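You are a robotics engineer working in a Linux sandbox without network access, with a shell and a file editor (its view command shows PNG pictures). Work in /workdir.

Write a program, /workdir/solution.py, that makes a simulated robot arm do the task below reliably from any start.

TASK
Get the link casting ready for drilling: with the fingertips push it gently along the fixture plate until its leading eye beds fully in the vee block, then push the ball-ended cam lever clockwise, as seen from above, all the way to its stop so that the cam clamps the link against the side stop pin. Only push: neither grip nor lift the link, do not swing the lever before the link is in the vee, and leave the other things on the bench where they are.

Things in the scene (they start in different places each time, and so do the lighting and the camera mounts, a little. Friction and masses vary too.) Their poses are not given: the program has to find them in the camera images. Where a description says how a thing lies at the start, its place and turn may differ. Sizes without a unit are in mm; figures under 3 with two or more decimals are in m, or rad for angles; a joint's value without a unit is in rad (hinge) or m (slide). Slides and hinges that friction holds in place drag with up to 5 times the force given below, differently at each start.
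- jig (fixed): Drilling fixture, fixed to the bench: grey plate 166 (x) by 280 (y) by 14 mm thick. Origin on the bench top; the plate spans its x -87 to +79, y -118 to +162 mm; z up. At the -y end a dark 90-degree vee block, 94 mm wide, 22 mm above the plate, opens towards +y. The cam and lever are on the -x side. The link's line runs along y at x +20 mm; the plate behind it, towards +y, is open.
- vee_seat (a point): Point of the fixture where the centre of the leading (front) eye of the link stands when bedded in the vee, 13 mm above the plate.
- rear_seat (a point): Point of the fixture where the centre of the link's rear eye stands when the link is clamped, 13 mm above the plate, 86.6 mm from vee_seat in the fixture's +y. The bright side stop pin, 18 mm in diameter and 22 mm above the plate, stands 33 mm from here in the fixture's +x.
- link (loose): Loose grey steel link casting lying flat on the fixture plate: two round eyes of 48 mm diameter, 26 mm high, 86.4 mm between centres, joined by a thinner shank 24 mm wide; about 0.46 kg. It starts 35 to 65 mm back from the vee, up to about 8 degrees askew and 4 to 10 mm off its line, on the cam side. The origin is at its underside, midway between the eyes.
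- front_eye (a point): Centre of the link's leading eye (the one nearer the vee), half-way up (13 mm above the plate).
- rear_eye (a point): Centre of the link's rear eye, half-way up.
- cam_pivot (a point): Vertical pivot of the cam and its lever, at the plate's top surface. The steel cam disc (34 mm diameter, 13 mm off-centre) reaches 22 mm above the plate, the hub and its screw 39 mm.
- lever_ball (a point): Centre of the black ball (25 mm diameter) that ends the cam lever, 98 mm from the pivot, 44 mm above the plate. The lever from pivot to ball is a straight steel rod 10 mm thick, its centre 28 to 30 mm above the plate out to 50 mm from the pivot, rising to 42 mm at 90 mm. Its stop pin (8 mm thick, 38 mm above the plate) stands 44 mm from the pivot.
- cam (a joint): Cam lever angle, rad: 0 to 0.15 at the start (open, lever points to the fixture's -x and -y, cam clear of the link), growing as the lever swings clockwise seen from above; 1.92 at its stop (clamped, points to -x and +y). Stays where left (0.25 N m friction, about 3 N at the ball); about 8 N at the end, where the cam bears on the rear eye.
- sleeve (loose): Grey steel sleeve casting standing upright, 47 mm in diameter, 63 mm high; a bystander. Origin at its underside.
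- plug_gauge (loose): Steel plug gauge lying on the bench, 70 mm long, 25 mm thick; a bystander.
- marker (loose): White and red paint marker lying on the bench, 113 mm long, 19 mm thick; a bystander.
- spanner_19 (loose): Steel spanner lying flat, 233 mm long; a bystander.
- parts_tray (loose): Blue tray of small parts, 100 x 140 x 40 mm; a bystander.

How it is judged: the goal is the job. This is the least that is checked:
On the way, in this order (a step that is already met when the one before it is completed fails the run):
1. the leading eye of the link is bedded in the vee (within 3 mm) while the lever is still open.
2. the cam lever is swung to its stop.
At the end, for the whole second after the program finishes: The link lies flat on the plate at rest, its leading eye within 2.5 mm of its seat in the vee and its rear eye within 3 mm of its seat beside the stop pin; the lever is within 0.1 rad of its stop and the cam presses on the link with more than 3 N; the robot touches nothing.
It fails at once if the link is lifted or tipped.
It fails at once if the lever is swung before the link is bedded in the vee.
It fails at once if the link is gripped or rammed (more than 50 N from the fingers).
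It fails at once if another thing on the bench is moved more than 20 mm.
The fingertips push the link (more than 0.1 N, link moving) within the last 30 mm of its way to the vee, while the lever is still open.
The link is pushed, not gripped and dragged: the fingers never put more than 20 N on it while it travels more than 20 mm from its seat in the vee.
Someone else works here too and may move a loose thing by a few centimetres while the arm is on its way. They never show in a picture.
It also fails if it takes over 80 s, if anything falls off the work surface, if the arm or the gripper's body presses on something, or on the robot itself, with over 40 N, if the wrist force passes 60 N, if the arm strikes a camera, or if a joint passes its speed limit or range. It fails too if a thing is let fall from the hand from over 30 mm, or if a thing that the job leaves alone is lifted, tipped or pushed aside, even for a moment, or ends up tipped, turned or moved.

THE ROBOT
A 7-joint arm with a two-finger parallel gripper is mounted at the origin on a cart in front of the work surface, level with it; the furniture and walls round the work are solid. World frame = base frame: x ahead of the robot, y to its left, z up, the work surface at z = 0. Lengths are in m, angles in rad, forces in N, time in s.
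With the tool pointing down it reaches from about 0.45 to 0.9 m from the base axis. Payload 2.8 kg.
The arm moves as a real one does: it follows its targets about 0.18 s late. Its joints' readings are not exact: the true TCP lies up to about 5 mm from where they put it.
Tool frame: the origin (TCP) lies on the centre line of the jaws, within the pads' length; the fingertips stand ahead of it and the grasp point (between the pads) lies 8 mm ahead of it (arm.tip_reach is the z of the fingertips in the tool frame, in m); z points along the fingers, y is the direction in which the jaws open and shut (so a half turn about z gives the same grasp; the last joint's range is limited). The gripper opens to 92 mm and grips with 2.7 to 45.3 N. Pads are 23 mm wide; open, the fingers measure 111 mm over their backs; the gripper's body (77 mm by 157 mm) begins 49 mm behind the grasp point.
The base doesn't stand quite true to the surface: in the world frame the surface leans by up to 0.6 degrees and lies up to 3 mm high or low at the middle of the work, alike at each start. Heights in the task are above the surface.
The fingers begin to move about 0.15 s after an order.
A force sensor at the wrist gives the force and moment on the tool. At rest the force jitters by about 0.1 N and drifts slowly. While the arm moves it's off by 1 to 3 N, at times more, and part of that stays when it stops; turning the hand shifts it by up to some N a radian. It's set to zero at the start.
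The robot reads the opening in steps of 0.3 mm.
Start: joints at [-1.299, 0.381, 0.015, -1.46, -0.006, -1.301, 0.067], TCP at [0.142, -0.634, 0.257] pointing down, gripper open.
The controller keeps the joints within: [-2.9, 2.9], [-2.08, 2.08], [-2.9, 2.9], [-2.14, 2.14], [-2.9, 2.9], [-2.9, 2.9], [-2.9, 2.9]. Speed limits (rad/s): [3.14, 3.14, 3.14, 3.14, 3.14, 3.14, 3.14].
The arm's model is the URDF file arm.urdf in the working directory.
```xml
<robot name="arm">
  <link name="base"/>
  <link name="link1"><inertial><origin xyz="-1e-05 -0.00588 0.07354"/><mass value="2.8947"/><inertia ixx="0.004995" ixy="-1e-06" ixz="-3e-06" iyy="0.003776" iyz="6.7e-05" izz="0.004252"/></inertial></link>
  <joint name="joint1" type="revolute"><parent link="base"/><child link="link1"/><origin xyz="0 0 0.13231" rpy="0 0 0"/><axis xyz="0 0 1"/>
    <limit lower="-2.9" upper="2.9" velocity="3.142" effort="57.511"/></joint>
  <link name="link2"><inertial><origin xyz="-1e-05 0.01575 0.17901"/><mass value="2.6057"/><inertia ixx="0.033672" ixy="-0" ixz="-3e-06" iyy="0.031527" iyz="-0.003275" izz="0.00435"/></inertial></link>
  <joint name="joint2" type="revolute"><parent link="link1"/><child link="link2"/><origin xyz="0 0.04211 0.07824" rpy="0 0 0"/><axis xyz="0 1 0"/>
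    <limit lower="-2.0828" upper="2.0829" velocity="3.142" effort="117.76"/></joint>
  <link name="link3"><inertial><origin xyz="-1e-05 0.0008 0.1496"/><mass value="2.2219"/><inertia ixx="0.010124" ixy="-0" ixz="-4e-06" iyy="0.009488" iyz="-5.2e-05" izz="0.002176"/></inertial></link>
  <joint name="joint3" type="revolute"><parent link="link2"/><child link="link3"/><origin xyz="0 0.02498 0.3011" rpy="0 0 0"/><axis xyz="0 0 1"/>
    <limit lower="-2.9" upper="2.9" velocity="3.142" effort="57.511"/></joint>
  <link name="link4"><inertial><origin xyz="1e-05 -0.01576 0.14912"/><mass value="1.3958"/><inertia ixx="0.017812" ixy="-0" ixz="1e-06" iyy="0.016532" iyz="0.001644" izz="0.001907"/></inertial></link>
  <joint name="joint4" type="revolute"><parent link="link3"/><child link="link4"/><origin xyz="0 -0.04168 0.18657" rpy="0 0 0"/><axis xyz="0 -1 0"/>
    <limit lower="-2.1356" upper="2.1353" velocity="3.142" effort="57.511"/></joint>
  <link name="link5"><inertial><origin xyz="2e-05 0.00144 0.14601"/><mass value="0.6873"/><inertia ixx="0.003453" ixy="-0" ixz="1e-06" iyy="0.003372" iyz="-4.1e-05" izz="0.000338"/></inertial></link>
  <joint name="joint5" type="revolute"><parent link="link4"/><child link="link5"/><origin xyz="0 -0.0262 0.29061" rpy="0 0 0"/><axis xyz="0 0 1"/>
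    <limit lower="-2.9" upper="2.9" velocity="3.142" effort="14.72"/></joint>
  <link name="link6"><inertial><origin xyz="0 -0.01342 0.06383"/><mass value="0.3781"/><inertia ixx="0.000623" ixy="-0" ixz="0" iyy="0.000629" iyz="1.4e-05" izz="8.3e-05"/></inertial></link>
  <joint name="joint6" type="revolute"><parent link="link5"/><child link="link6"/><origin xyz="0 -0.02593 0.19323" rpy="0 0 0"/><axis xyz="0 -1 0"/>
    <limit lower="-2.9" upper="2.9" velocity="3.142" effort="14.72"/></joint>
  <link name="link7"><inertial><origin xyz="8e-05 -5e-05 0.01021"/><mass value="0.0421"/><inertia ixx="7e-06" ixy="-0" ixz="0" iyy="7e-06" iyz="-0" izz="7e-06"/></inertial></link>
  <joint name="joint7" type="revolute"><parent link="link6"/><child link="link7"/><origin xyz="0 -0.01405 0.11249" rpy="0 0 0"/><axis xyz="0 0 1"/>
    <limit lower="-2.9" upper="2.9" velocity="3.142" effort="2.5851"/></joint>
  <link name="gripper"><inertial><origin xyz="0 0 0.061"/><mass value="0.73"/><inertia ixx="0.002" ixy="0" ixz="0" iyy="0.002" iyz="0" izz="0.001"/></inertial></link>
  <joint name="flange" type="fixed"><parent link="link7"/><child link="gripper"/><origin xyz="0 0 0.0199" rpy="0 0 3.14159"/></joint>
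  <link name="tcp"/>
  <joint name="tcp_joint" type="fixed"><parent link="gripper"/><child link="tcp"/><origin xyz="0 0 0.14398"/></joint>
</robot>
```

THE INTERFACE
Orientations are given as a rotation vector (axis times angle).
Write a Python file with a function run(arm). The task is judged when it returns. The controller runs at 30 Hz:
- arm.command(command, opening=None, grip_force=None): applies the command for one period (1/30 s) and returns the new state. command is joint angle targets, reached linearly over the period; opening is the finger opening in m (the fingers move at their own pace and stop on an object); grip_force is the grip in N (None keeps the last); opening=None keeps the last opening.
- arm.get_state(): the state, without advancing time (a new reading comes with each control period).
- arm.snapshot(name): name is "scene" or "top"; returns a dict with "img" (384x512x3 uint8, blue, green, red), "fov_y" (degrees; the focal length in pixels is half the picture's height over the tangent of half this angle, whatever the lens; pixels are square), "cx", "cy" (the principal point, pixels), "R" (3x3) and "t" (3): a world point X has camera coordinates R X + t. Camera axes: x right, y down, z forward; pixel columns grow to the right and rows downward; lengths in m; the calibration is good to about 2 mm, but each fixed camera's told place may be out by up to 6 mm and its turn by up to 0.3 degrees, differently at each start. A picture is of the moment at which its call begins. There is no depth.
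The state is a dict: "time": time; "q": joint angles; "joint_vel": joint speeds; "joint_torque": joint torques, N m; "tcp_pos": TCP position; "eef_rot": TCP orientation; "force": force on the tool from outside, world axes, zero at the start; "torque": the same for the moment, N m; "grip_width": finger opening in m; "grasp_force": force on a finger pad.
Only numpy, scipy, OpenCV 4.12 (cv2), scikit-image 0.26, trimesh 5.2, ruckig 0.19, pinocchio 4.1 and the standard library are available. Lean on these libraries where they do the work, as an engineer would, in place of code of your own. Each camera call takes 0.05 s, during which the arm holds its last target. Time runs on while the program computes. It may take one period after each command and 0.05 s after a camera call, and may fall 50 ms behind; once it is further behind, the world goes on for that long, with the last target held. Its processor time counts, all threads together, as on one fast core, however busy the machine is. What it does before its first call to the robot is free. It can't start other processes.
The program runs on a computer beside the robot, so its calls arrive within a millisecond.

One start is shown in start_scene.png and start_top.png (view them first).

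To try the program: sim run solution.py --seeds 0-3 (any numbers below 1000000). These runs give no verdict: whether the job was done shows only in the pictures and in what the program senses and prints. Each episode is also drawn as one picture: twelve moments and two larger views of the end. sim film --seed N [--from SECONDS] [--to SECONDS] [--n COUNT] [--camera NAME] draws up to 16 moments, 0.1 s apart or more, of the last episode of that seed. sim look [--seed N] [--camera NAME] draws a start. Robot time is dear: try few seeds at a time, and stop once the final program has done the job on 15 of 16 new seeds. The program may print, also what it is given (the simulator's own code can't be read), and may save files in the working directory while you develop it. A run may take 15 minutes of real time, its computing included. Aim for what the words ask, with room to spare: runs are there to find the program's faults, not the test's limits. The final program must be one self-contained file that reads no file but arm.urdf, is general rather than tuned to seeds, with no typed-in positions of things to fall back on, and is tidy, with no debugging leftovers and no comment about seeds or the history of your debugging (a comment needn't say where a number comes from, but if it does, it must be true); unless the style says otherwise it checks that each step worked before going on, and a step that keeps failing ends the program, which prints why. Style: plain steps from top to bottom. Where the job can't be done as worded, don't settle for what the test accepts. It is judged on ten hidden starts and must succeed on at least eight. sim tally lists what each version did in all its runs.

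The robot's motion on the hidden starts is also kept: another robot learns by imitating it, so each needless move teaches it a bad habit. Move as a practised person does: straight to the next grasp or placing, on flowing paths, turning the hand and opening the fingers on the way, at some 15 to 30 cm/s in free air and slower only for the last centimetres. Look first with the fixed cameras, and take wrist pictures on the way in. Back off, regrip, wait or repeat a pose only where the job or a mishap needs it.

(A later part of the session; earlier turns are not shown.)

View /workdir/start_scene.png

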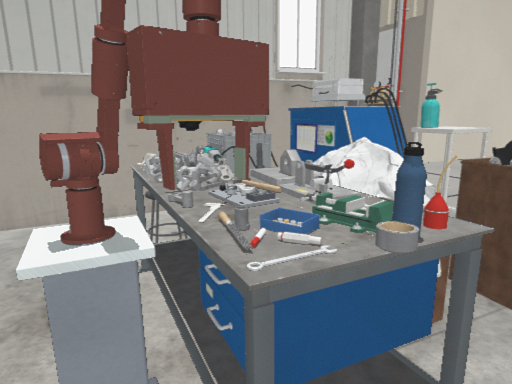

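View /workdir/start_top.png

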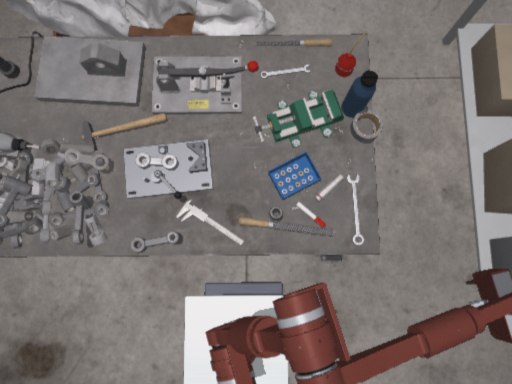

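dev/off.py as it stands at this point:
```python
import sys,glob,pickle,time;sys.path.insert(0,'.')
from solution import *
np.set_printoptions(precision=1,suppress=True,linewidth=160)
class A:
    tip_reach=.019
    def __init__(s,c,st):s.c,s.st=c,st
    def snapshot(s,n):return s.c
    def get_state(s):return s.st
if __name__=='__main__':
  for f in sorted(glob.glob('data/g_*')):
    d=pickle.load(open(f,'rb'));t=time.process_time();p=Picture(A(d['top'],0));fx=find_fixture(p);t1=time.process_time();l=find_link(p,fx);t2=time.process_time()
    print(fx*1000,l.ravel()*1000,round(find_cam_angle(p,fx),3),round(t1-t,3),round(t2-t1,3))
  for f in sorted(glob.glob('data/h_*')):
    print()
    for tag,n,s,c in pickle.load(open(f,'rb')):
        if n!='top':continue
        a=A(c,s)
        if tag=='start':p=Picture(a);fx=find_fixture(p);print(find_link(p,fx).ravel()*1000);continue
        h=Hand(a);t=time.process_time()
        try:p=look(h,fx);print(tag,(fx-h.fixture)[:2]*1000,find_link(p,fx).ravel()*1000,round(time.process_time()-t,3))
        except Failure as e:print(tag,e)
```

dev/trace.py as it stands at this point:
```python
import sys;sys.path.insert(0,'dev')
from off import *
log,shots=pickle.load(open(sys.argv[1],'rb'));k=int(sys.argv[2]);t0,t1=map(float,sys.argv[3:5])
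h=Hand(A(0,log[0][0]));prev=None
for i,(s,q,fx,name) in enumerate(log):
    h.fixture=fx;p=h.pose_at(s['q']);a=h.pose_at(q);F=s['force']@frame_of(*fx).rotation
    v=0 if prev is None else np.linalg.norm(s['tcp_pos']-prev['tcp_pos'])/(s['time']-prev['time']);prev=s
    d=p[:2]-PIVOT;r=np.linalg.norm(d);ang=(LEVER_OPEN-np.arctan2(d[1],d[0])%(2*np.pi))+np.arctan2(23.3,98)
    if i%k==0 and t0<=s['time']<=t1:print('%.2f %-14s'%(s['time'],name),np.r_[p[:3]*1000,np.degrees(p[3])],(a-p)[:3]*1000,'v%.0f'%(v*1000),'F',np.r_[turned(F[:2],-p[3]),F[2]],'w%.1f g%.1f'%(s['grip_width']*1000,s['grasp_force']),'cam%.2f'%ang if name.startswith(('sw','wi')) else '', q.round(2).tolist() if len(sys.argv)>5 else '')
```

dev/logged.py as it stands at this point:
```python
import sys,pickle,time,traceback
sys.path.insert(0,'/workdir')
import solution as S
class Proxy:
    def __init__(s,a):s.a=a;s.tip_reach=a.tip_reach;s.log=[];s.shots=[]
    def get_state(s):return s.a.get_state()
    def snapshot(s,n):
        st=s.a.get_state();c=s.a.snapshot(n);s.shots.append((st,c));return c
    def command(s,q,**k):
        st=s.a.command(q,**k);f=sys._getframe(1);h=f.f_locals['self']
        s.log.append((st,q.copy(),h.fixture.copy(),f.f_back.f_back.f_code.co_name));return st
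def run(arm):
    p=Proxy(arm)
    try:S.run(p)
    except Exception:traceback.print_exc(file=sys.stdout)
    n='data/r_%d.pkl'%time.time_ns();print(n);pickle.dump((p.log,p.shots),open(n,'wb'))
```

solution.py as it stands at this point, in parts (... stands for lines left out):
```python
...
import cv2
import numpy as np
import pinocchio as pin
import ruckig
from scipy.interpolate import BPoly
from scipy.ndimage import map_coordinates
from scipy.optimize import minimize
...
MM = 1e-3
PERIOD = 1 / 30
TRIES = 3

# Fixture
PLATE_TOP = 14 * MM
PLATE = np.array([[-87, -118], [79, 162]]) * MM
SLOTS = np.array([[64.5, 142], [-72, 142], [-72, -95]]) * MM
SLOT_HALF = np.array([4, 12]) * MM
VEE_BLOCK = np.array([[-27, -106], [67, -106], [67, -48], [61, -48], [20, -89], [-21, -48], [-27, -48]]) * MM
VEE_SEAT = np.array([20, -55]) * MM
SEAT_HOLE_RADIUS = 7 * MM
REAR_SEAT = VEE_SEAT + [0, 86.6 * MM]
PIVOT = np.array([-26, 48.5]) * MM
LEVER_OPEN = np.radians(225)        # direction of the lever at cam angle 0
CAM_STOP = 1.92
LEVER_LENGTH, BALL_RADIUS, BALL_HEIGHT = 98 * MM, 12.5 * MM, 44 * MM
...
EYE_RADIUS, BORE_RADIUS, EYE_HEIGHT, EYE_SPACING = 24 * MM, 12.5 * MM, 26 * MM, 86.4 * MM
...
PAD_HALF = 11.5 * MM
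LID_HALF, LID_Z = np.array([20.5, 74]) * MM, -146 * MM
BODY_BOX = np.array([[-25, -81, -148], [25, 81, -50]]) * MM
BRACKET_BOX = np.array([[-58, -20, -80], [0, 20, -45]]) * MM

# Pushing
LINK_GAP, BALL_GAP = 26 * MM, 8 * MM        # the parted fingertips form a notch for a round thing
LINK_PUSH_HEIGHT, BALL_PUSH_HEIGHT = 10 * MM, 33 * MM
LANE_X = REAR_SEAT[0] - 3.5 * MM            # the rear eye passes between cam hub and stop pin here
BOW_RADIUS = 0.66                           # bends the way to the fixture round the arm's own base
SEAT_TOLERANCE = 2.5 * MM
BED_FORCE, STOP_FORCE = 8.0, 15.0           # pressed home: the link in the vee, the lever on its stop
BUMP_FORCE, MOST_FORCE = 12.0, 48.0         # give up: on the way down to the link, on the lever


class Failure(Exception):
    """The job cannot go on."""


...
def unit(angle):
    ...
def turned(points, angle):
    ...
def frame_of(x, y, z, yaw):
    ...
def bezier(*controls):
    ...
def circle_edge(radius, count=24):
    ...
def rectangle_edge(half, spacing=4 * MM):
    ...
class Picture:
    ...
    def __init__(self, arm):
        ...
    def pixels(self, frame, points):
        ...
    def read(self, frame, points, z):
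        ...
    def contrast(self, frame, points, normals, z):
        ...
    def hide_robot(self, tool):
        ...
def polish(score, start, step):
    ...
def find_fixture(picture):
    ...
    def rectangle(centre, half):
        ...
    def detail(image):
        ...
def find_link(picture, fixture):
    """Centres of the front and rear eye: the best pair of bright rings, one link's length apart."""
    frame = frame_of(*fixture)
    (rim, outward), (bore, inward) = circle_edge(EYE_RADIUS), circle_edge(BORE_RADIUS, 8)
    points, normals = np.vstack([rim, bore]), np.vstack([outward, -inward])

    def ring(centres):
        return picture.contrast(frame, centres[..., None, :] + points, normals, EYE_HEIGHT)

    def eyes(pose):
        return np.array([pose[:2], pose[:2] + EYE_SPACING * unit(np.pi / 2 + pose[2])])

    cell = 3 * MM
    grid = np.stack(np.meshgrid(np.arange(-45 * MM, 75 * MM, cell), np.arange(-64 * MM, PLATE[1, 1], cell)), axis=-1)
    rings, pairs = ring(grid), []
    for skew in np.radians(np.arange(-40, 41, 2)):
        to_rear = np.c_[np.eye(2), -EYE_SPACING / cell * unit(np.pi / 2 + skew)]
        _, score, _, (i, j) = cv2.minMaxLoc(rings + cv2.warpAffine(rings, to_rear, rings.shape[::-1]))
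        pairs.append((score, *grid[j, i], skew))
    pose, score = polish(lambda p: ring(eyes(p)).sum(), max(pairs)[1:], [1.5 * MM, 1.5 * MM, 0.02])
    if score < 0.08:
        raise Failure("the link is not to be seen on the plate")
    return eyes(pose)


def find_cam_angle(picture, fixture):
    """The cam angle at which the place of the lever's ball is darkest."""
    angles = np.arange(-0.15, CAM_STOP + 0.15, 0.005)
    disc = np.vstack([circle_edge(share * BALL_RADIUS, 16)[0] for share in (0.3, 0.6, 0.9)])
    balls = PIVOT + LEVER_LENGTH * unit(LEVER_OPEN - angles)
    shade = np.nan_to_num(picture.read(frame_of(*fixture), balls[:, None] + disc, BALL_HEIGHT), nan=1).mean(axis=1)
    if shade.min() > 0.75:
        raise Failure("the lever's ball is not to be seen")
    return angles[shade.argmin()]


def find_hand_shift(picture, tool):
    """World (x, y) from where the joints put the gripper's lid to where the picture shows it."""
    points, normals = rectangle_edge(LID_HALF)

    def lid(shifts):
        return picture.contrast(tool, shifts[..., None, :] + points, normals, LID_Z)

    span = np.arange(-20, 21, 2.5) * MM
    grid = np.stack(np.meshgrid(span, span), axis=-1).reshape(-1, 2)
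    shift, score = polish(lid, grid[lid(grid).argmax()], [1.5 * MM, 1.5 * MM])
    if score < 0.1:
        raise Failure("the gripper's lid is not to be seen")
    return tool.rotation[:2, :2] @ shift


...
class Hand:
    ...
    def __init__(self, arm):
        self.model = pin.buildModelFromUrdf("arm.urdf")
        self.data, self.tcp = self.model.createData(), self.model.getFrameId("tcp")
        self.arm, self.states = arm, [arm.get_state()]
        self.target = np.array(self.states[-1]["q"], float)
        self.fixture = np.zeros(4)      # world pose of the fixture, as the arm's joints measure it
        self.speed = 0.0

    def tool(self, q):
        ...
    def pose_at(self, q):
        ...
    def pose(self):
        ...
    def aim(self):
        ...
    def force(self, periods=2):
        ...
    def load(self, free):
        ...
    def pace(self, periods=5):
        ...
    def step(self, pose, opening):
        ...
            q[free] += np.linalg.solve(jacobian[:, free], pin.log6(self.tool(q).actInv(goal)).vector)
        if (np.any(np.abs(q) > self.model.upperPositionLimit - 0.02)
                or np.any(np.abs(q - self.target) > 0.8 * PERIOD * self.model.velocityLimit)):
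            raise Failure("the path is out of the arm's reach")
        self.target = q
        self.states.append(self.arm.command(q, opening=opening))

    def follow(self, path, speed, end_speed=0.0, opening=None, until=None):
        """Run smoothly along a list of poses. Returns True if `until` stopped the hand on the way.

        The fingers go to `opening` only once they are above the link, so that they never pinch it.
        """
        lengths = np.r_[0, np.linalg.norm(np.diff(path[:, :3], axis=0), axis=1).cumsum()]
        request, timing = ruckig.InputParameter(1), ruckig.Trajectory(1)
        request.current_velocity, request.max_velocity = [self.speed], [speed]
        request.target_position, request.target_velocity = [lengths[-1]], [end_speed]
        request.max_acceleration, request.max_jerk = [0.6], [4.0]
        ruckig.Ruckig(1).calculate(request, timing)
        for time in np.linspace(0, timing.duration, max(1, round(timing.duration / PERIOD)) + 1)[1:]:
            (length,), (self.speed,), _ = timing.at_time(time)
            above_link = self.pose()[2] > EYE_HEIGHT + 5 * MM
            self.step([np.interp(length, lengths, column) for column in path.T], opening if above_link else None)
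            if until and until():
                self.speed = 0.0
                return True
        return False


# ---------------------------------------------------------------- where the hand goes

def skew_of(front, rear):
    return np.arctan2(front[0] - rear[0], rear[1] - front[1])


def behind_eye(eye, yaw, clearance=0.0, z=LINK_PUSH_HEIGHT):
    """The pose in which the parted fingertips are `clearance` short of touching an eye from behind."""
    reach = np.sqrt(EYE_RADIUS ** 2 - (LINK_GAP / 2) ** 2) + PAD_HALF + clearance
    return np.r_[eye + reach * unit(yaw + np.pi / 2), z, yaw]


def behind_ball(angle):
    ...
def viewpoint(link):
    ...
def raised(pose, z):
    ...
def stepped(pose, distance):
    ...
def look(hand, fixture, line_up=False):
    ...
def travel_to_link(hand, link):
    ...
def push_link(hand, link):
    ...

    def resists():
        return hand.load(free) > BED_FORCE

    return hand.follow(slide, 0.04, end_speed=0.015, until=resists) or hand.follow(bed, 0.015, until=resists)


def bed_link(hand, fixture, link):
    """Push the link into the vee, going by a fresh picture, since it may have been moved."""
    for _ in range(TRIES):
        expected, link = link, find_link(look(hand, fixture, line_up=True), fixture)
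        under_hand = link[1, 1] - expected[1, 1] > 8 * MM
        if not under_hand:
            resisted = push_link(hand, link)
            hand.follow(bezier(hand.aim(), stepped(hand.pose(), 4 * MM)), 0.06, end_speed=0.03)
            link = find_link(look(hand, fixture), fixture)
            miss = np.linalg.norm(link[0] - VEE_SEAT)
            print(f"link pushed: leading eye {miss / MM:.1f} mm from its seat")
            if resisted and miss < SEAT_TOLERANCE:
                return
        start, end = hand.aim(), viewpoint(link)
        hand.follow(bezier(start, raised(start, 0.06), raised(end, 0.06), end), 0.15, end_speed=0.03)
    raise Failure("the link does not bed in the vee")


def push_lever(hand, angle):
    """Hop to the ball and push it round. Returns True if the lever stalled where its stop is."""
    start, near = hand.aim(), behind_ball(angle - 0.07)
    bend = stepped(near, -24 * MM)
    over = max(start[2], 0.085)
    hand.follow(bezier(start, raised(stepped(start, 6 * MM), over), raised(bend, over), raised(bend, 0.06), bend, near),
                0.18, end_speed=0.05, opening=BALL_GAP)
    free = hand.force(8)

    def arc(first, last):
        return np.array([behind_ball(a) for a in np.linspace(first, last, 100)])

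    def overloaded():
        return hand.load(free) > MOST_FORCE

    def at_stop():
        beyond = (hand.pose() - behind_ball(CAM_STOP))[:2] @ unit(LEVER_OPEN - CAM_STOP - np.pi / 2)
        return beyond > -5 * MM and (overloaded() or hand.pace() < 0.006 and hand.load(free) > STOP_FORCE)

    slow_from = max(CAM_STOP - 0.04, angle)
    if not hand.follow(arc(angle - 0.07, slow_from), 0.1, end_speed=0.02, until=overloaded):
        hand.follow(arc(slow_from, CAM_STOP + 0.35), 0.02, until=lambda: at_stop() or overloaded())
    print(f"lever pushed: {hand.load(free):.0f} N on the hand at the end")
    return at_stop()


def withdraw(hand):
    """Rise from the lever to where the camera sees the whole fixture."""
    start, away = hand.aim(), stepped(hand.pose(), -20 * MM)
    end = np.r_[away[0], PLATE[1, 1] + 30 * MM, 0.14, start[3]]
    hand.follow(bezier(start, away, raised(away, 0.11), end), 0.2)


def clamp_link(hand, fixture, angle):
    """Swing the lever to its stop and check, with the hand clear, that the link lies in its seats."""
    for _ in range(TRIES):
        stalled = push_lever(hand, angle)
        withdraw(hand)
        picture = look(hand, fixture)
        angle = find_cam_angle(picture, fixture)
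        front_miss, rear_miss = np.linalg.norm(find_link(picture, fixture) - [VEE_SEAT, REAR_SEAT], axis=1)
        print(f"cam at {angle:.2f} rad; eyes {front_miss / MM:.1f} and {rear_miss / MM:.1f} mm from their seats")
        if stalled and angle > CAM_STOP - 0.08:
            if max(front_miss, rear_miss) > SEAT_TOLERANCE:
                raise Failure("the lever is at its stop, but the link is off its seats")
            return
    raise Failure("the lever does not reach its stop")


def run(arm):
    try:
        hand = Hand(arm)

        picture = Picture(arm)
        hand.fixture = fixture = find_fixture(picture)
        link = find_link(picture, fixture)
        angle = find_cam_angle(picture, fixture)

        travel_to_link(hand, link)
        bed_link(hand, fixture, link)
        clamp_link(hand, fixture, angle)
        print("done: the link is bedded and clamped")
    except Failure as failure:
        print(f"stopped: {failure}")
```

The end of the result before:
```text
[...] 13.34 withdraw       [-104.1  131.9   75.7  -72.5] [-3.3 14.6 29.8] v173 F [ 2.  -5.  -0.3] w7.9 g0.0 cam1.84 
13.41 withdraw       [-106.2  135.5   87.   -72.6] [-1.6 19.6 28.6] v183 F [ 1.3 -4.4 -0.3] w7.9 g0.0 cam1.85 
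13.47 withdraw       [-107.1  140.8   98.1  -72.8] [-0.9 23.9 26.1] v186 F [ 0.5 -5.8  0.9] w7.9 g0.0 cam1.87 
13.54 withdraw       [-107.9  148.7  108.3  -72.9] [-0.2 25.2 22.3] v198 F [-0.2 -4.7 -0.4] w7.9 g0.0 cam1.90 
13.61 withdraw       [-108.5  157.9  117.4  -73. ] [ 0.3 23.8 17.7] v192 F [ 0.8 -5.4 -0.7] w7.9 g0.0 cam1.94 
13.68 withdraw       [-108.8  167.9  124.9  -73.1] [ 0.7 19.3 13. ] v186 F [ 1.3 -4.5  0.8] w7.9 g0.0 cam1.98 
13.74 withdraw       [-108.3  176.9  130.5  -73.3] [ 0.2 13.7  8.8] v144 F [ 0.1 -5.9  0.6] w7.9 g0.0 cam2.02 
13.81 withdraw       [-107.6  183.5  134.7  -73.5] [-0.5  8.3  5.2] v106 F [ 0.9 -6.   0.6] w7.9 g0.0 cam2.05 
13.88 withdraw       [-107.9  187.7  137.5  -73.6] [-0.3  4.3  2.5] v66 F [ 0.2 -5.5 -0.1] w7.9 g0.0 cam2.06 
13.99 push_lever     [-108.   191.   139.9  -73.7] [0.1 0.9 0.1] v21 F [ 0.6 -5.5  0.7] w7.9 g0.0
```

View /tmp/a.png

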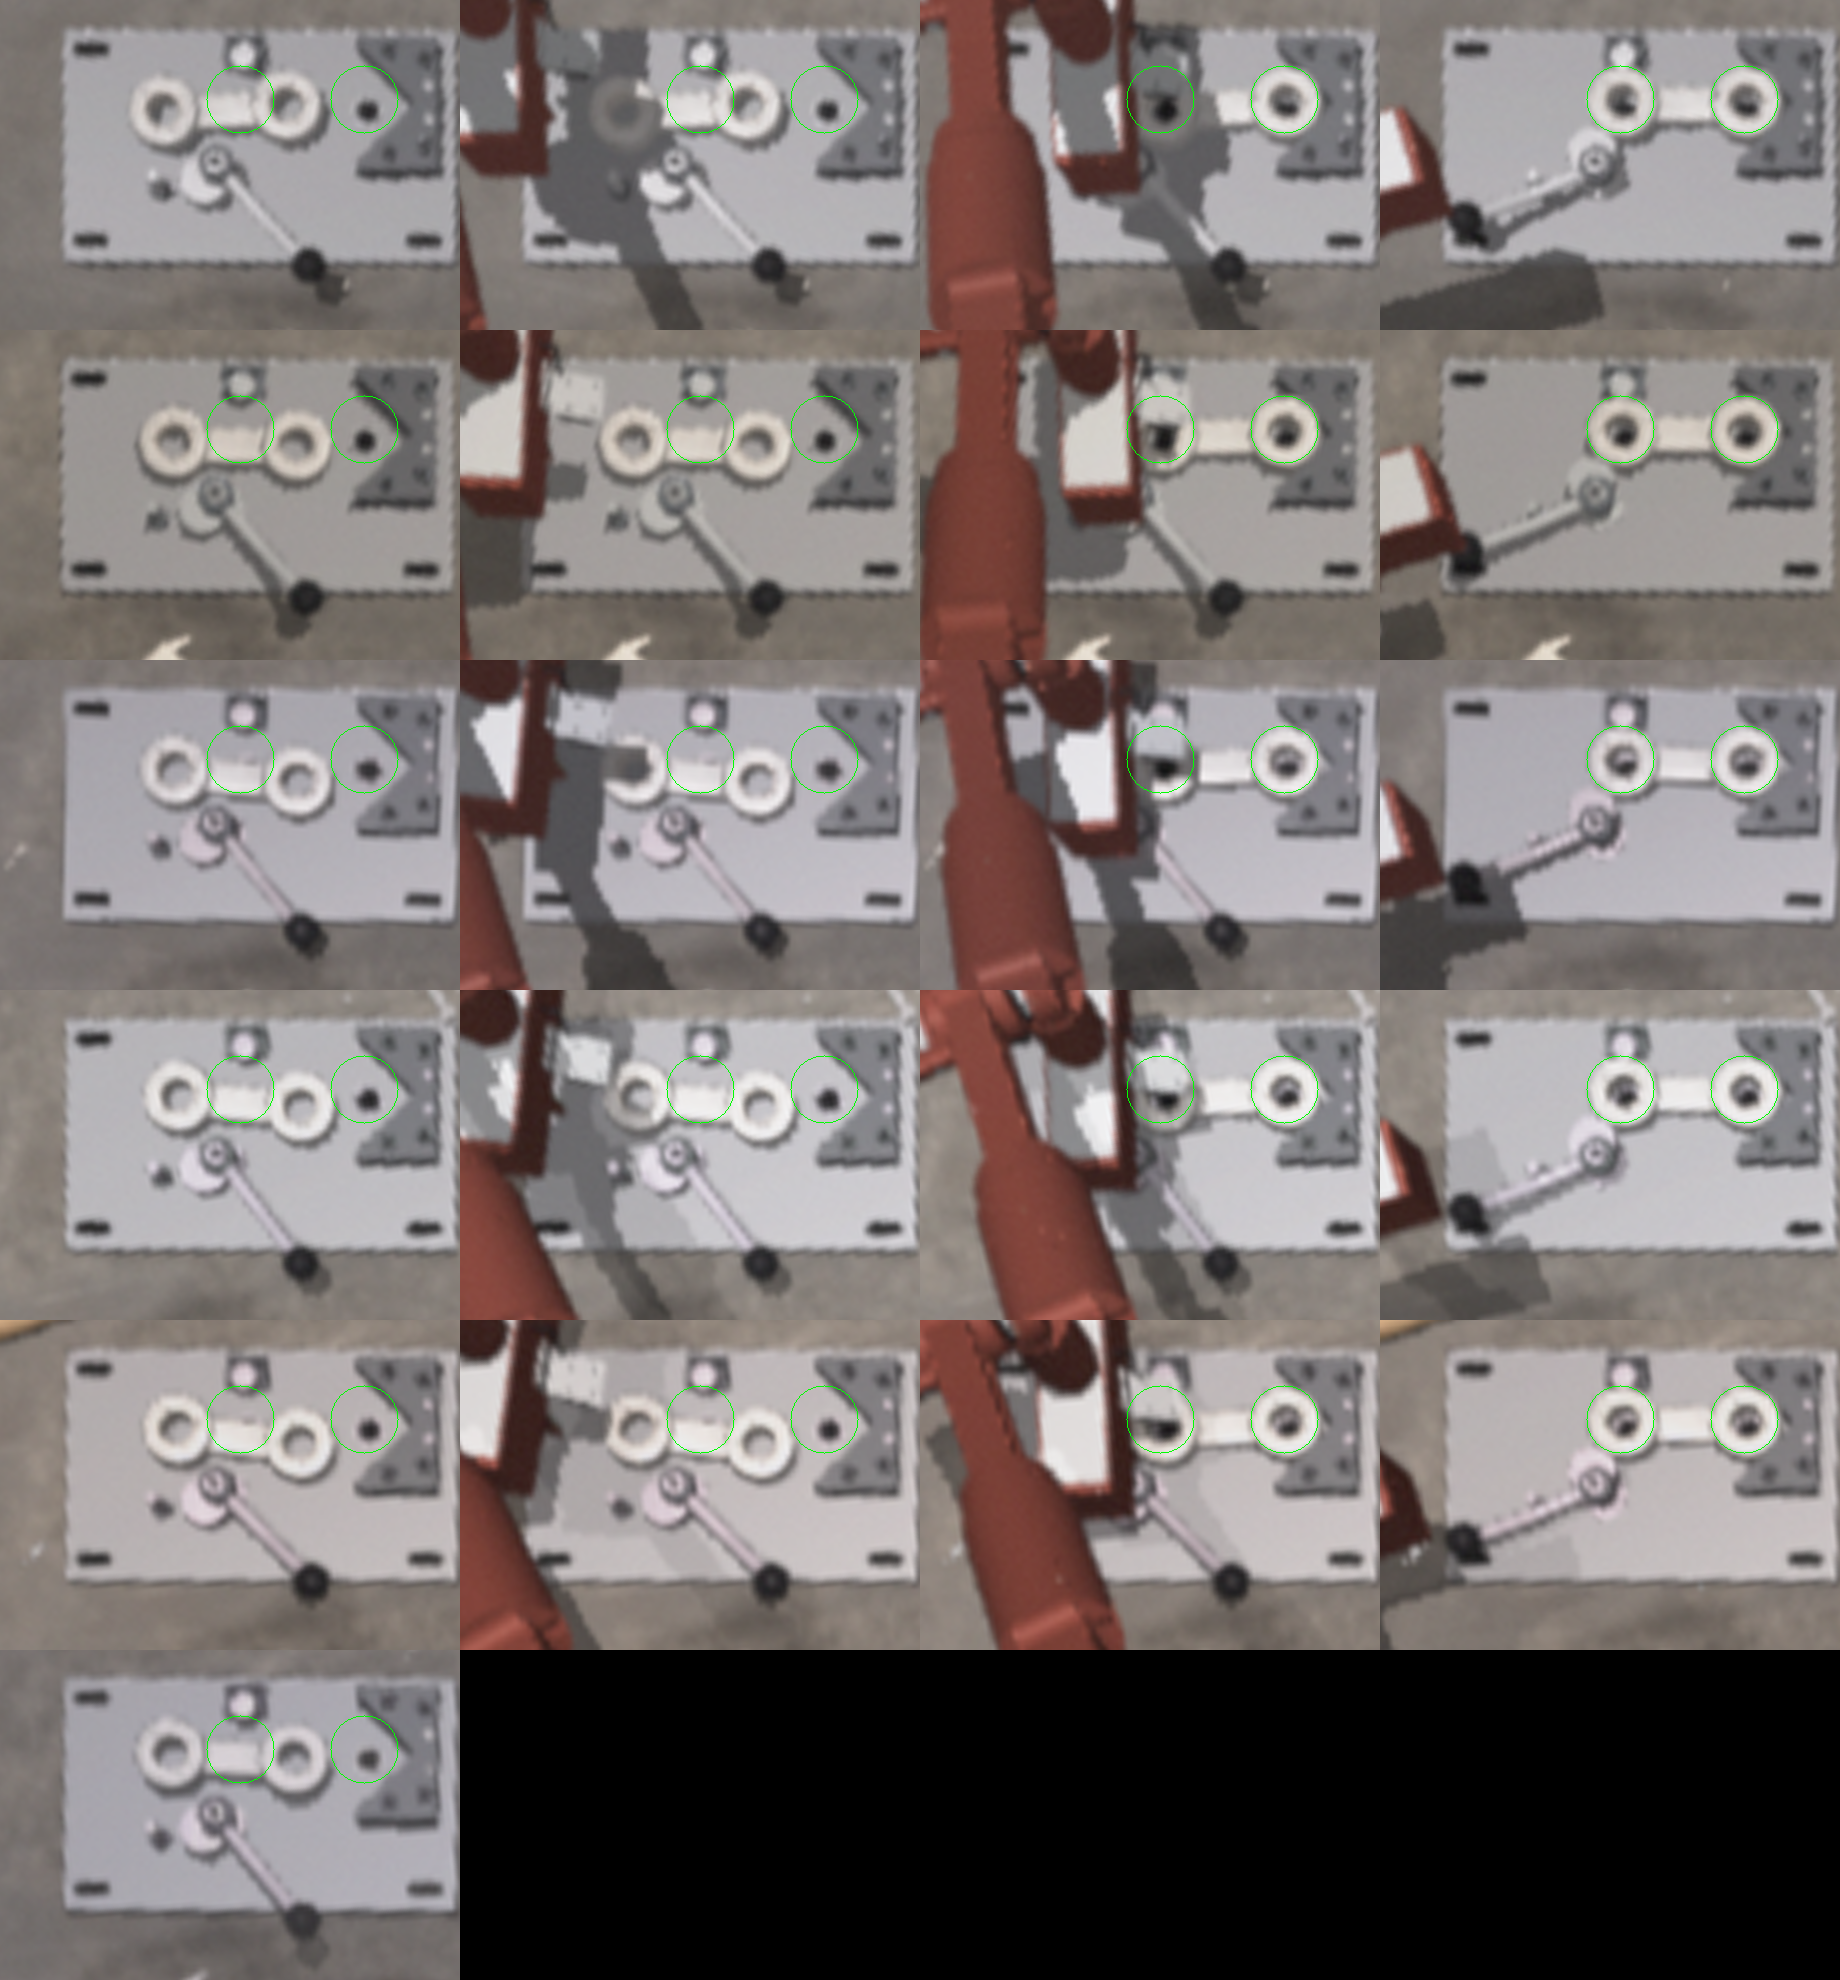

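```bash
cd /workdir; cat > dev/ev.py <<'E'
import sys;sys.path.insert(0,'dev')
from off import *
import solution as S
sc=[];op=S.polish
def pol(*a):
    r=op(*a);sc.append(round(float(r[1]),2));return r
S.polish=pol
for f in sorted(glob.glob('data/r_*'))[int(sys.argv[1]) if len(sys.argv)>1 else 0:]:
    log,shots=pickle.load(open(f,'rb'));sc.clear();p=Picture(A(shots[0][1],0));fx=find_fixture(p);l0=find_link(p,fx)
    out=[f[-10:-4],l0.ravel()*1000]
    try:out.append('%.2f'%find_cam_angle(p,fx))
    except Failure as e:out.append('noball')
    h=Hand(A(0,shots[0][0]));h.fixture=fx
    for i,(s,c) in enumerate(shots[1:4]):
        h.arm=A(c,s)
        try:
            p=look(h,fx,line_up=i<2);l=find_link(p,fx)
            if i<2:out+=['| sh',(fx-h.fixture)[:2]*1000]
            out.append((l-(l0 if i==0 else [VEE_SEAT,REAR_SEAT])).ravel()*1000)
            if i==2:out.append('%.2f'%find_cam_angle(p,fx))
        except Failure as e:out.append('fail')
    print(*out,sc)
E
python3 dev/ev.py; python3 dev/trace.py data/r_1799215817283270348.pkl 2 15.2 18
```

```text
469150 [17.2 -0.2 13.4 86.1] 0.07 [0.14, 0.29]
219801 [10.1 -7.9 12.3 78.5] 0.11 [0.12, 0.3]
598806 [ 8.2  2.4 18.2 88.2] 0.04 | sh [5.3 1.7] [ 0.1 -0.5  1.  -0.6] | sh [5.3 1. ] [-0.  -1.1 -4.5 -1.4] [-0.3 -0.  -0.4 -0.2] 1.89 [0.14, 0.35, 0.26, 0.12, 0.21, 0.12, 0.37]
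651963 [ 8.7 -9.9 16.2 76.2] 0.12 | sh [-6.8 -1.9] [ 0.2  0.1 -0.1  0.1] | sh [-7.3 -1.5] [-1.  -1.6 -4.  -1.8] [-0.7 -1.4 -0.7 -1.6] fail [0.13, 0.29, 0.25, 0.23, 0.23, 0.21, 0.35]
486853 [10.1 -7.9 12.3 78.5] 0.11 | sh [-5.1  5.1] [0.1 0.2 0.1 0.2] | sh [-4.9  5.8] [-1.  -0.7 -5.  -1. ] [-0.7 -1.   0.  -1.2] fail [0.12, 0.3, 0.26, 0.27, 0.23, 0.25, 0.38]
357492 [ 6.1 -7.6 14.  78.4] 0.12 | sh [-0.7 -4.9] [-0.2  0.1  0.1  0. ] | sh [-0.  -5.2] [-0.7 -2.1 -3.3 -2.4] [-0.5 -1.2 -0.  -1.4] 1.75 [0.15, 0.27, 0.24, 0.27, 0.23, 0.23, 0.33]
287886 [14.5 -5.1 18.6 81.2] noball [0.16, 0.29]
270348 [17.2 -0.2 13.4 86.1] 0.07 | sh [ 5.1 -1.1] [-0.   0.   0.5  0.1] | sh [ 4.9 -1.1] [-0.2 -1.2 -7.5 -1.7] [-0.1 -1.2 -0.2 -1.4] 0.89 [0.14, 0.29, 0.21, 0.2, 0.17, 0.2, 0.33]
214361 [ 4.5 -9.2 14.7 76.6] 0.03 | sh [-1.9 -2.7] [0.1 0.1 0.  0.1] | sh [-1.6 -2.5] [-0.9 -1.  -5.1 -1.3] [-0.7 -1.2 -0.6 -1.4] 1.84 [0.13, 0.3, 0.3, 0.26, 0.28, 0.24, 0.37]
15.26 push_lever     [-120.6   36.9   91.4  -13.1] [ -3.5 -20.6 -25.8] v179 F [-2.4 -6.3 -0.6] w7.9 g0.0  
15.32 push_lever     [-121.5   29.    82.8   -9.8] [ -3.2 -15.9 -28.4] v178 F [-3.6 -5.7 -1.1] w7.9 g0.0  
15.39 push_lever     [-122.2   22.    73.    -7.1] [ -2.8  -8.6 -29.2] v180 F [-1.6 -7.8  0.9] w7.9 g0.0  
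15.46 push_lever     [-122.8   16.2   62.6   -5.2] [ -2.2   1.3 -26. ] v178 F [-1.3 -5.4  0.7] w7.9 g0.0  
15.53 push_lever     [-123.6   13.4   52.7   -3.8] [ -1.2   9.1 -19. ] v145 F [-2.9 -7.5 -0.5] w7.9 g0.0  
15.59 push_lever     [-123.7   16.2   44.8   -2.8] [ -1.   10.2 -11.7] v123 F [-2.1 -7.5 -0.3] w7.9 g0.0  
15.66 push_lever     [-123.8   20.8   39.5   -2.2] [-1.2  9.  -6.5] v96 F [-1.3 -7.  -0.9] w7.9 g0.0  
15.72 push_lever     [-124.1   25.2   36.5   -2. ] [-1.5  8.5 -3.5] v77 F [-1.7 -5.3  0.1] w7.9 g0.0  
15.79 push_lever     [-124.5   28.6   35.    -2.8] [-1.8 10.6 -2. ] v55 F [-1.5 -6.  -0.4] w7.9 g0.0  
15.86 push_lever     [-125.    32.5   34.4   -4.5] [-1.7 13.3 -1.4] v62 F [-1.7 -5.8 -0.7] w7.9 g0.0  
15.93 push_lever     [-125.6   37.1   34.    -7.1] [-1.  15.5 -1. ] v72 F [-1.3 -6.  -1.2] w7.9 g0.0  
15.99 push_lever     [-126.5   42.3   33.5  -10.3] [ 0.4 16.9 -0.5] v83 F [-2.7 -6.2  0.6] w7.9 g0.0  
16.06 push_lever     [-127.6   48.3   32.8  -13.8] [ 2.4 17.6  0.2] v95 F [-1.  -7.   0.3] w7.9 g0.0  
16.12 push_lever     [-127.7   55.    32.5  -17.4] [ 3.9 17.5  0.5] v103 F [-1.1 -6.3 -0.5] w7.9 g0.0  
16.19 push_lever     [-127.2   62.2   32.4  -21.1] [ 5.2 16.7  0.6] v111 F [-0.7 -6.5 -0.6] w7.9 g0.0  
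16.26 push_lever     [-126.1   69.    32.4  -25. ] [ 6.3 16.3  0.6] v96 F [-0.7 -7.1 -0.7] w7.9 g0.0  
16.32 push_lever     [-124.6   75.5   32.4  -28.8] [ 7.4 16.   0.6] v101 F [-0.1 -6.1  0. ] w7.9 g0.0  
16.39 push_lever     [-122.6   81.8   32.4  -32.6] [ 8.5 15.6  0.6] v101 F [-1.7 -8.1  0.4] w7.9 g0.0  
16.46 push_lever     [-120.2   88.    32.4  -36.4] [ 9.6 15.1  0.6] v99 F [-1.4 -7.3  0.8] w7.9 g0.0  
16.52 push_lever     [-117.4   94.1   32.4  -40.3] [10.6 14.6  0.6] v100 F [-1.2 -5.3  0.6] w7.9 g0.0  
16.59 push_lever     [-114.2   99.9   32.4  -44.1] [11.6 14.   0.6] v100 F [-0.9 -6.8 -0.8] w7.9 g0.0  
16.66 push_lever     [-110.6  105.5   32.4  -47.9] [12.3 13.1  0.6] v100 F [-0.6 -6.1  0.6] w7.9 g0.0  
16.73 push_lever     [-106.7  110.9   32.4  -51.6] [11.9 11.1  0.6] v99 F [-1.  -4.6 -0.3] w7.9 g0.0  
16.79 push_lever     [-102.5  115.8   32.4  -55.1] [9.7 8.1 0.6] v96 F [ 0.1 -5.6 -0.1] w7.9 g0.0  
16.86 push_lever     [-97.9 120.   32.3 -58. ] [6.2 4.9 0.7] v91 F [ 1.6 -4.7  0.2] w7.9 g0.0  
16.93 push_lever     [-95.4 122.7  32.3 -60.1] [4.7 3.1 0.7] v48 F [ 1.1 -5.2 -0.4] w7.9 g0.0  
16.99 push_lever     [-93.6 124.5  32.3 -61.6] [4.  2.1 0.7] v36 F [ 0.9 -5.6  0.1] w7.9 g0.0  
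17.06 push_lever     [-92.2 125.8  32.3 -62.7] [3.6 1.6 0.7] v27 F [ 1.3 -5.7  0.5] w7.9 g0.0  
17.12 push_lever     [-91.1 126.8  32.4 -63.6] [3.5 1.5 0.6] v23 F [ 0.2 -5.5  1.2] w7.9 g0.0  
17.19 push_lever     [-90.3 127.4  32.5 -64.5] [3.8 1.7 0.5] v9 F [ 1.1 -5.6 -0. ] w7.9 g0.0  
17.26 push_lever     [-90.2 127.7  32.6 -65.3] [4.8 2.1 0.4] v18 F [ 0.8 -8.   0.9] w7.9 g1.3  
17.32 push_lever     [-90.1 128.   32.4 -66.1] [5.8 2.7 0.6] v4 F [  0.1 -11.7   4.3] w7.9 g2.9  
17.39 push_lever     [-90.  128.2  32.3 -66.9] [6.8 3.3 0.7] v3 F [  0.2 -14.7   7.4] w7.9 g4.5  
17.46 push_lever     [-90.  128.3  32.3 -67.7] [7.9 3.8 0.7] v3 F [ -0.5 -17.4   9.4] w7.9 g5.7  
17.52 withdraw       [-89.9 128.5  32.2 -68.5] [7.6 3.6 0.8] v3 F [ -1.3 -19.6  11.4] w7.9 g6.9 cam1.92 
17.59 withdraw       [-89.9 128.6  32.2 -69.1] [6.3 2.9 0.8] v1 F [ -1.4 -21.2  13. ] w7.9 g7.6 cam1.92 
17.66 withdraw       [-89.9 128.7  32.2 -69.4] [2.9 1.4 1.6] v1 F [ -1.4 -21.2  12.9] w7.9 g7.5 cam1.92 
17.73 withdraw       [-89.9 128.7  32.3 -69.4] [-2.1 -0.6  5. ] v2 F [ -1.1 -20.2  10.8] w7.9 g7.0 cam1.92 
17.79 withdraw       [-90.2 128.6  32.7 -69.3] [-6.9 -1.9 11.9] v9 F [  2.  -10.8  -0.8] w7.9 g2.7 cam1.91 
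17.86 withdraw       [-89.9 127.7  35.7 -69.1] [-11.4  -0.8  19.8] v71 F [ 0.7 -4.6 -0.9] w7.9 g0.0 cam1.91 
17.93 withdraw       [-91.6 127.4  42.4 -68.9] [-12.4   1.7  25.6] v127 F [-0.1 -4.4 -0. ] w7.9 g0.0 cam1.90 
17.99 withdraw       [-96.6 127.2  51.5 -68.6] [-9.3  5.9 29.2] v163 F [-0.4 -5.5 -1. ] w7.9 g0.0 cam1.86
```

```bash
cd /workdir; cat > dev/ev2.py <<'E'
import sys;sys.path.insert(0,'dev')
from off import *
np.set_printoptions(precision=2)
def con(p,frame,points,normals,z,mode):
    a,b=p.read(frame,np.stack([points-2.2*MM*normals,points+2.2*MM*normals]),z)
    d=a-b if mode==0 else np.log(a/b)
    if mode==2:d=.15*np.tanh(d/.15)
    if mode==3:d=.08*np.tanh(d/.08)
    return np.nan_to_num(d).mean(-1)
(rim, outward), (bore, inward) = circle_edge(EYE_RADIUS), circle_edge(BORE_RADIUS, 8)
P,N=np.vstack([rim,bore]),np.vstack([outward,-inward]);cell=.003
grid = np.stack(np.meshgrid(np.arange(-45 * MM, 75 * MM, cell), np.arange(-64 * MM, PLATE[1, 1], cell)), axis=-1)
for f in sorted(glob.glob('data/r_*'))[int(sys.argv[1]):]:
    log,shots=pickle.load(open(f,'rb'));p=Picture(A(shots[0][1],0));fx=find_fixture(p);fr=frame_of(*fx)
    h=Hand(A(0,shots[0][0]));h.fixture=fx
    for i,(s,c) in enumerate(shots[:4]):
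        h.arm=A(c,s);p=look(h,fx,line_up=i==1);l=find_link(p,fx);o=[]
        for m in range(4):
            r=con(p,fr,grid[...,None,:]+P,N,EYE_HEIGHT,m);best=oth=0
            for sk in np.radians(np.arange(-40,41,2)):
                u=EYE_SPACING*unit(np.pi/2+sk);t=r+cv2.warpAffine(r,np.c_[np.eye(2),-u/cell],r.shape[::-1])
                far=(np.linalg.norm(grid-l[0],axis=-1)>.007)|(np.linalg.norm(grid+u-l[1],axis=-1)>.007)
                oth=max(oth,t[far].max());best=max(best,t[~far].max() if (~far).any() else 0)
            o+=['%.2f/%.2f'%(best,oth/best)]
        an=np.arange(-.15,2.07,.005);bp,bn=circle_edge(BALL_RADIUS);B=(PIVOT+LEVER_LENGTH*unit(LEVER_OPEN-an))[:,None]+bp
        for m in(0,2):
            b=-con(p,fr,B,bn,BALL_HEIGHT,m);k=b.argmax();o+=['ball %.2f %.2f/%.2f'%(an[k],b[k],b[abs(an-an[k])>.15].max())]
        print(f[-10:-4],i,*o)
E
python3 dev/ev2.py 2
```

```text
598806 0 0.33/0.66 0.29/0.66 0.19/0.67 0.13/0.68 ball 0.05 0.22/0.08 ball 0.05 0.14/0.06
598806 1 0.11/0.83 0.13/0.82 0.11/0.79 0.09/0.78 ball 0.05 0.22/0.07 ball 0.05 0.14/0.07
598806 2 0.11/0.97 0.13/0.97 0.10/0.97 0.07/0.97 ball 0.05 0.22/0.06 ball 0.05 0.14/0.06
598806 3 0.35/0.64 0.32/0.66 0.20/0.67 0.13/0.68 ball 1.91 0.29/0.08 ball 1.92 0.14/0.06
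651963 0 0.27/0.73 0.23/0.73 0.17/0.74 0.12/0.76 ball 0.13 0.25/0.10 ball 0.12 0.14/0.06
651963 1 0.22/0.82 0.19/0.81 0.14/0.82 0.10/0.83 ball 0.12 0.25/0.07 ball 0.12 0.14/0.05
651963 2 0.19/0.97 0.17/0.96 0.12/0.97 0.08/0.98 ball 0.13 0.24/0.06 ball 0.12 0.14/0.06
651963 3 0.31/0.67 0.27/0.68 0.18/0.68 0.12/0.68 ball 1.91 0.14/0.05 ball 1.85 0.09/0.04
486853 0 0.28/0.65 0.25/0.65 0.18/0.67 0.12/0.69 ball 0.09 0.23/0.11 ball 0.08 0.14/0.07
486853 1 0.25/0.72 0.23/0.72 0.16/0.75 0.11/0.80 ball 0.09 0.24/0.07 ball 0.08 0.14/0.06
486853 2 0.22/0.99 0.20/0.98 0.13/0.97 0.08/0.98 ball 0.09 0.24/0.05 ball 0.08 0.14/0.06
486853 3 0.34/0.68 0.31/0.69 0.20/0.68 0.13/0.70 ball 1.81 0.08/0.05 ball 1.81 0.05/0.04
357492 0 0.26/0.72 0.22/0.73 0.16/0.73 0.11/0.74 ball 0.11 0.22/0.11 ball 0.11 0.14/0.07
357492 1 0.26/0.80 0.23/0.81 0.16/0.81 0.11/0.82 ball 0.11 0.22/0.05 ball 0.11 0.14/0.04
357492 2 0.20/0.92 0.18/0.94 0.13/0.95 0.08/0.96 ball 0.11 0.22/0.05 ball 0.11 0.14/0.05
357492 3 0.30/0.67 0.26/0.68 0.18/0.70 0.12/0.70 ball 1.86 0.12/0.06 ball 1.86 0.09/0.06
287886 0 0.26/0.71 0.22/0.72 0.16/0.73 0.11/0.76 ball 0.11 0.20/0.10 ball 0.10 0.13/0.06
270348 0 0.27/0.72 0.24/0.72 0.17/0.71 0.12/0.72 ball 0.06 0.24/0.11 ball 0.05 0.14/0.07
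270348 1 0.19/0.92 0.17/0.90 0.13/0.86 0.09/0.83 ball 0.06 0.24/0.08 ball 0.05 0.14/0.05
270348 2 0.18/0.99 0.16/0.98 0.12/0.97 0.08/0.95 ball 0.06 0.21/0.04 ball 0.05 0.14/0.04
270348 3 0.29/0.69 0.26/0.69 0.18/0.70 0.12/0.71 ball 1.84 0.13/0.06 ball 1.84 0.07/0.06
214361 0 0.27/0.69 0.23/0.70 0.17/0.74 0.12/0.77 ball 0.02 0.27/0.09 ball 0.01 0.15/0.06
214361 1 0.24/0.75 0.21/0.76 0.15/0.81 0.11/0.85 ball 0.02 0.27/0.06 ball 0.01 0.14/0.04
214361 2 0.22/0.94 0.19/0.94 0.12/1.00 0.08/1.04 ball 0.02 0.27/0.03 ball 0.01 0.15/0.04
214361 3 0.31/0.68 0.27/0.70 0.19/0.70 0.12/0.69 ball 1.88 0.19/0.04 ball 1.88 0.10/0.03
```

```bash
cd /workdir; python3 - <<'E'
s=open('solution.py').read()
def rep(a,b):
    global s
    assert s.count(a)==1,a
    s=s.replace(a,b)
rep("VEE_SEAT = np.array([20, -55])","VEE_SEAT = np.array([20, -56])")
a=s.index("def find_cam_angle");b=s.index("def find_hand_shift")
s=s[:a]+'''def find_cam_angle(picture, fixture):
    """The cam angle at which the outline of the lever's black ball stands out best."""
    angles = np.arange(-0.15, CAM_STOP + 0.15, 0.005)
    points, normals = circle_edge(BALL_RADIUS)
    balls = PIVOT + LEVER_LENGTH * unit(LEVER_OPEN - angles)
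    scores = picture.contrast(frame_of(*fixture), balls[:, None] + points, -normals, BALL_HEIGHT)
    if scores.max() < 0.12:
        raise Failure("the lever's ball is not to be seen")
    return angles[scores.argmax()]


'''+s[b:]
rep("if score < 0.08:","if score < 0.05:")
rep("if score < 0.1:","if score < 0.06:")
rep("""        self.speed = 0.0

    def tool""","""        self.speed = self.lift = 0.0

    def tool""")
rep("opening=None, until=None):","opening=None, until=None, float_about=None):")
rep("""never pinch it.
        \"\"\"
""","""never pinch it.
        Given a free force reading as `float_about`, the hand yields up or down to vertical force.
        \"\"\"
""")
rep("""            above_link = self.pose()[2] > EYE_HEIGHT + 5 * MM
            self.step([np.interp(length, lengths, column) for column in path.T], opening if above_link else None)
""","""            pose = np.array([np.interp(length, lengths, column) for column in path.T])
            if float_about is None:
                self.lift = 0.0
            else:
                upward = (self.force() - float_about)[2]
                self.lift = np.clip(self.lift + FLOAT_RATE * upward * PERIOD, -3 * MM, 6 * MM)
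            above_link = self.pose()[2] > EYE_HEIGHT + 5 * MM
            self.step(pose + [0, 0, self.lift, 0], opening if above_link else None)
""")
rep("SEAT_TOLERANCE = 2.5 * MM\n","SEAT_TOLERANCE = 2.5 * MM\nFLOAT_RATE = 0.4 * MM                       # per second and newton\n")
a=s.index("def bed_link");b=s.index("def push_lever")
s=s[:a]+'''def bed_link(hand, fixture):
    """Push the link into the vee, going by a fresh picture, since it may have been moved."""
    for _ in range(TRIES):
        link = find_link(look(hand, fixture, line_up=True), fixture)
        under_hand = viewpoint(straightened(link))[1] > hand.aim()[1] + 10 * MM
        if not under_hand:
            resisted = push_link(hand, link)
            hand.follow(bezier(hand.aim(), stepped(hand.pose(), 7 * MM)), 0.08, end_speed=0.05)
            link = find_link(look(hand, fixture), fixture)
            miss = np.linalg.norm(link[0] - VEE_SEAT)
            print(f"link pushed: leading eye {miss / MM:.1f} mm from its seat")
            if resisted and miss < SEAT_TOLERANCE:
                return
        start, end = hand.aim(), viewpoint(straightened(link))
        hand.follow(bezier(start, raised(start, 0.06), raised(end, 0.06), end), 0.15, end_speed=0.03)
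    raise Failure("the link does not bed in the vee")


'''+s[b:]
rep('''def behind_eye(''','''def straightened(link):
    """A guess at the link from its front eye alone, for when the hand hides the rear one."""
    return np.array([link[0], link[0] + [0, EYE_SPACING]])


def behind_eye(''')
rep("bed_link(hand, fixture, link)","bed_link(hand, fixture)")
rep("raised(stepped(start, 6 * MM), over)","raised(stepped(start, 14 * MM), over)")
rep("end_speed=0.02, until=overloaded):","end_speed=0.02, until=overloaded, float_about=free):")
rep("until=lambda: at_stop() or overloaded())","until=lambda: at_stop() or overloaded(), float_about=free)")
rep("""    start, away = hand.aim(), stepped(hand.pose(), -20 * MM)
    end = np.r_[away[0], PLATE[1, 1] + 30 * MM, 0.14, start[3]]
    hand.follow(bezier(start, away, raised(away, 0.11), end), 0.2)""","""    start, away = hand.aim(), stepped(hand.pose(), -16 * MM)
    end = np.r_[start[0], PLATE[1, 1] + 60 * MM, 0.16, start[3]]
    hand.follow(bezier(start, away, away, raised(away, 0.15), end), 0.25)""")
rep("""        angle = find_cam_angle(picture, fixture)

        travel""","""        angle = find_cam_angle(picture, fixture)
        if angle > 0.3:
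            raise Failure("the lever is not open")

        travel""")
rep("TRIES = 3","TRIES = 4")
open('solution.py','w').write(s)
E
sim run dev/logged.py --seeds 0,6-10
```

```text
seed 0: ran (15.3 s)
  peaks (forces smoothed over 0.04 s; joint_speed as a share of its limit): {'wrist_N': 33.07, 'joint_speed': 0.42}
  printed:
    link pushed: leading eye 0.4 mm from its seat
    lever pushed: 30 N on the hand at the end
    cam at 1.91 rad; eyes 0.2 and 0.4 mm from their seats
    done: the link is bedded and clamped
    data/r_1799216005340300799.pkl
seed 6: ran (14.57 s, 0.07 s of it while the program computed)
  peaks (forces smoothed over 0.04 s; joint_speed as a share of its limit): {'wrist_N': 27.31, 'joint_speed': 0.4}
  printed:
    link pushed: leading eye 0.3 mm from its seat
    lever pushed: 22 N on the hand at the end
    cam at 1.90 rad; eyes 0.3 and 0.3 mm from their seats
    done: the link is bedded and clamped
    data/r_1799216004914646069.pkl
seed 7: ran (15.32 s, 0.09 s of it while the program computed)
  peaks (forces smoothed over 0.04 s; joint_speed as a share of its limit): {'wrist_N': 30.22, 'joint_speed': 0.42}
  printed:
    link pushed: leading eye 0.3 mm from its seat
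    lever pushed: 24 N on the hand at the end
    cam at 1.90 rad; eyes 0.4 and 0.5 mm from their seats
    done: the link is bedded and clamped
    data/r_1799216009800479179.pkl
seed 8: ran (15.37 s, 0.11 s of it while the program computed)
  peaks (forces smoothed over 0.04 s; joint_speed as a share of its limit): {'wrist_N': 13.85, 'joint_speed': 0.26}
  printed:
    link pushed: leading eye 47.9 mm from its seat
    link pushed: leading eye 47.9 mm from its seat
    link pushed: leading eye 48.0 mm from its seat
    stopped: the link does not bed in the vee
    data/r_1799216027421860405.pkl
seed 9: ran (14.7 s)
  peaks (forces smoothed over 0.04 s; joint_speed as a share of its limit): {'wrist_N': 29.86, 'joint_speed': 0.4}
  printed:
    link pushed: leading eye 0.4 mm from its seat
    lever pushed: 22 N on the hand at the end
    cam at 1.91 rad; eyes 0.3 and 0.5 mm from their seats
    done: the link is bedded and clamped
    data/r_1799216039022546787.pkl
seed 10: ran (9.82 s)
  peaks (forces smoothed over 0.04 s; joint_speed as a share of its limit): {'wrist_N': 9.09, 'joint_speed': 0.36}
  printed:
    link pushed: leading eye 0.6 mm from its seat
    stopped: the path is out of the arm's reach
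    data/r_1799216025017212579.pkl
seed 0 drawn, picture: /workdir/pics/film_24_0.png
seed 6 drawn, picture: /workdir/pics/film_24_6.png
seed 7 drawn, picture: /workdir/pics/film_24_7.png
seed 8 drawn, picture: /workdir/pics/film_24_8.png
seed 9 drawn, picture: /workdir/pics/film_24_9.png
seed 10 drawn, picture: /workdir/pics/film_24_10.png
6 run
```

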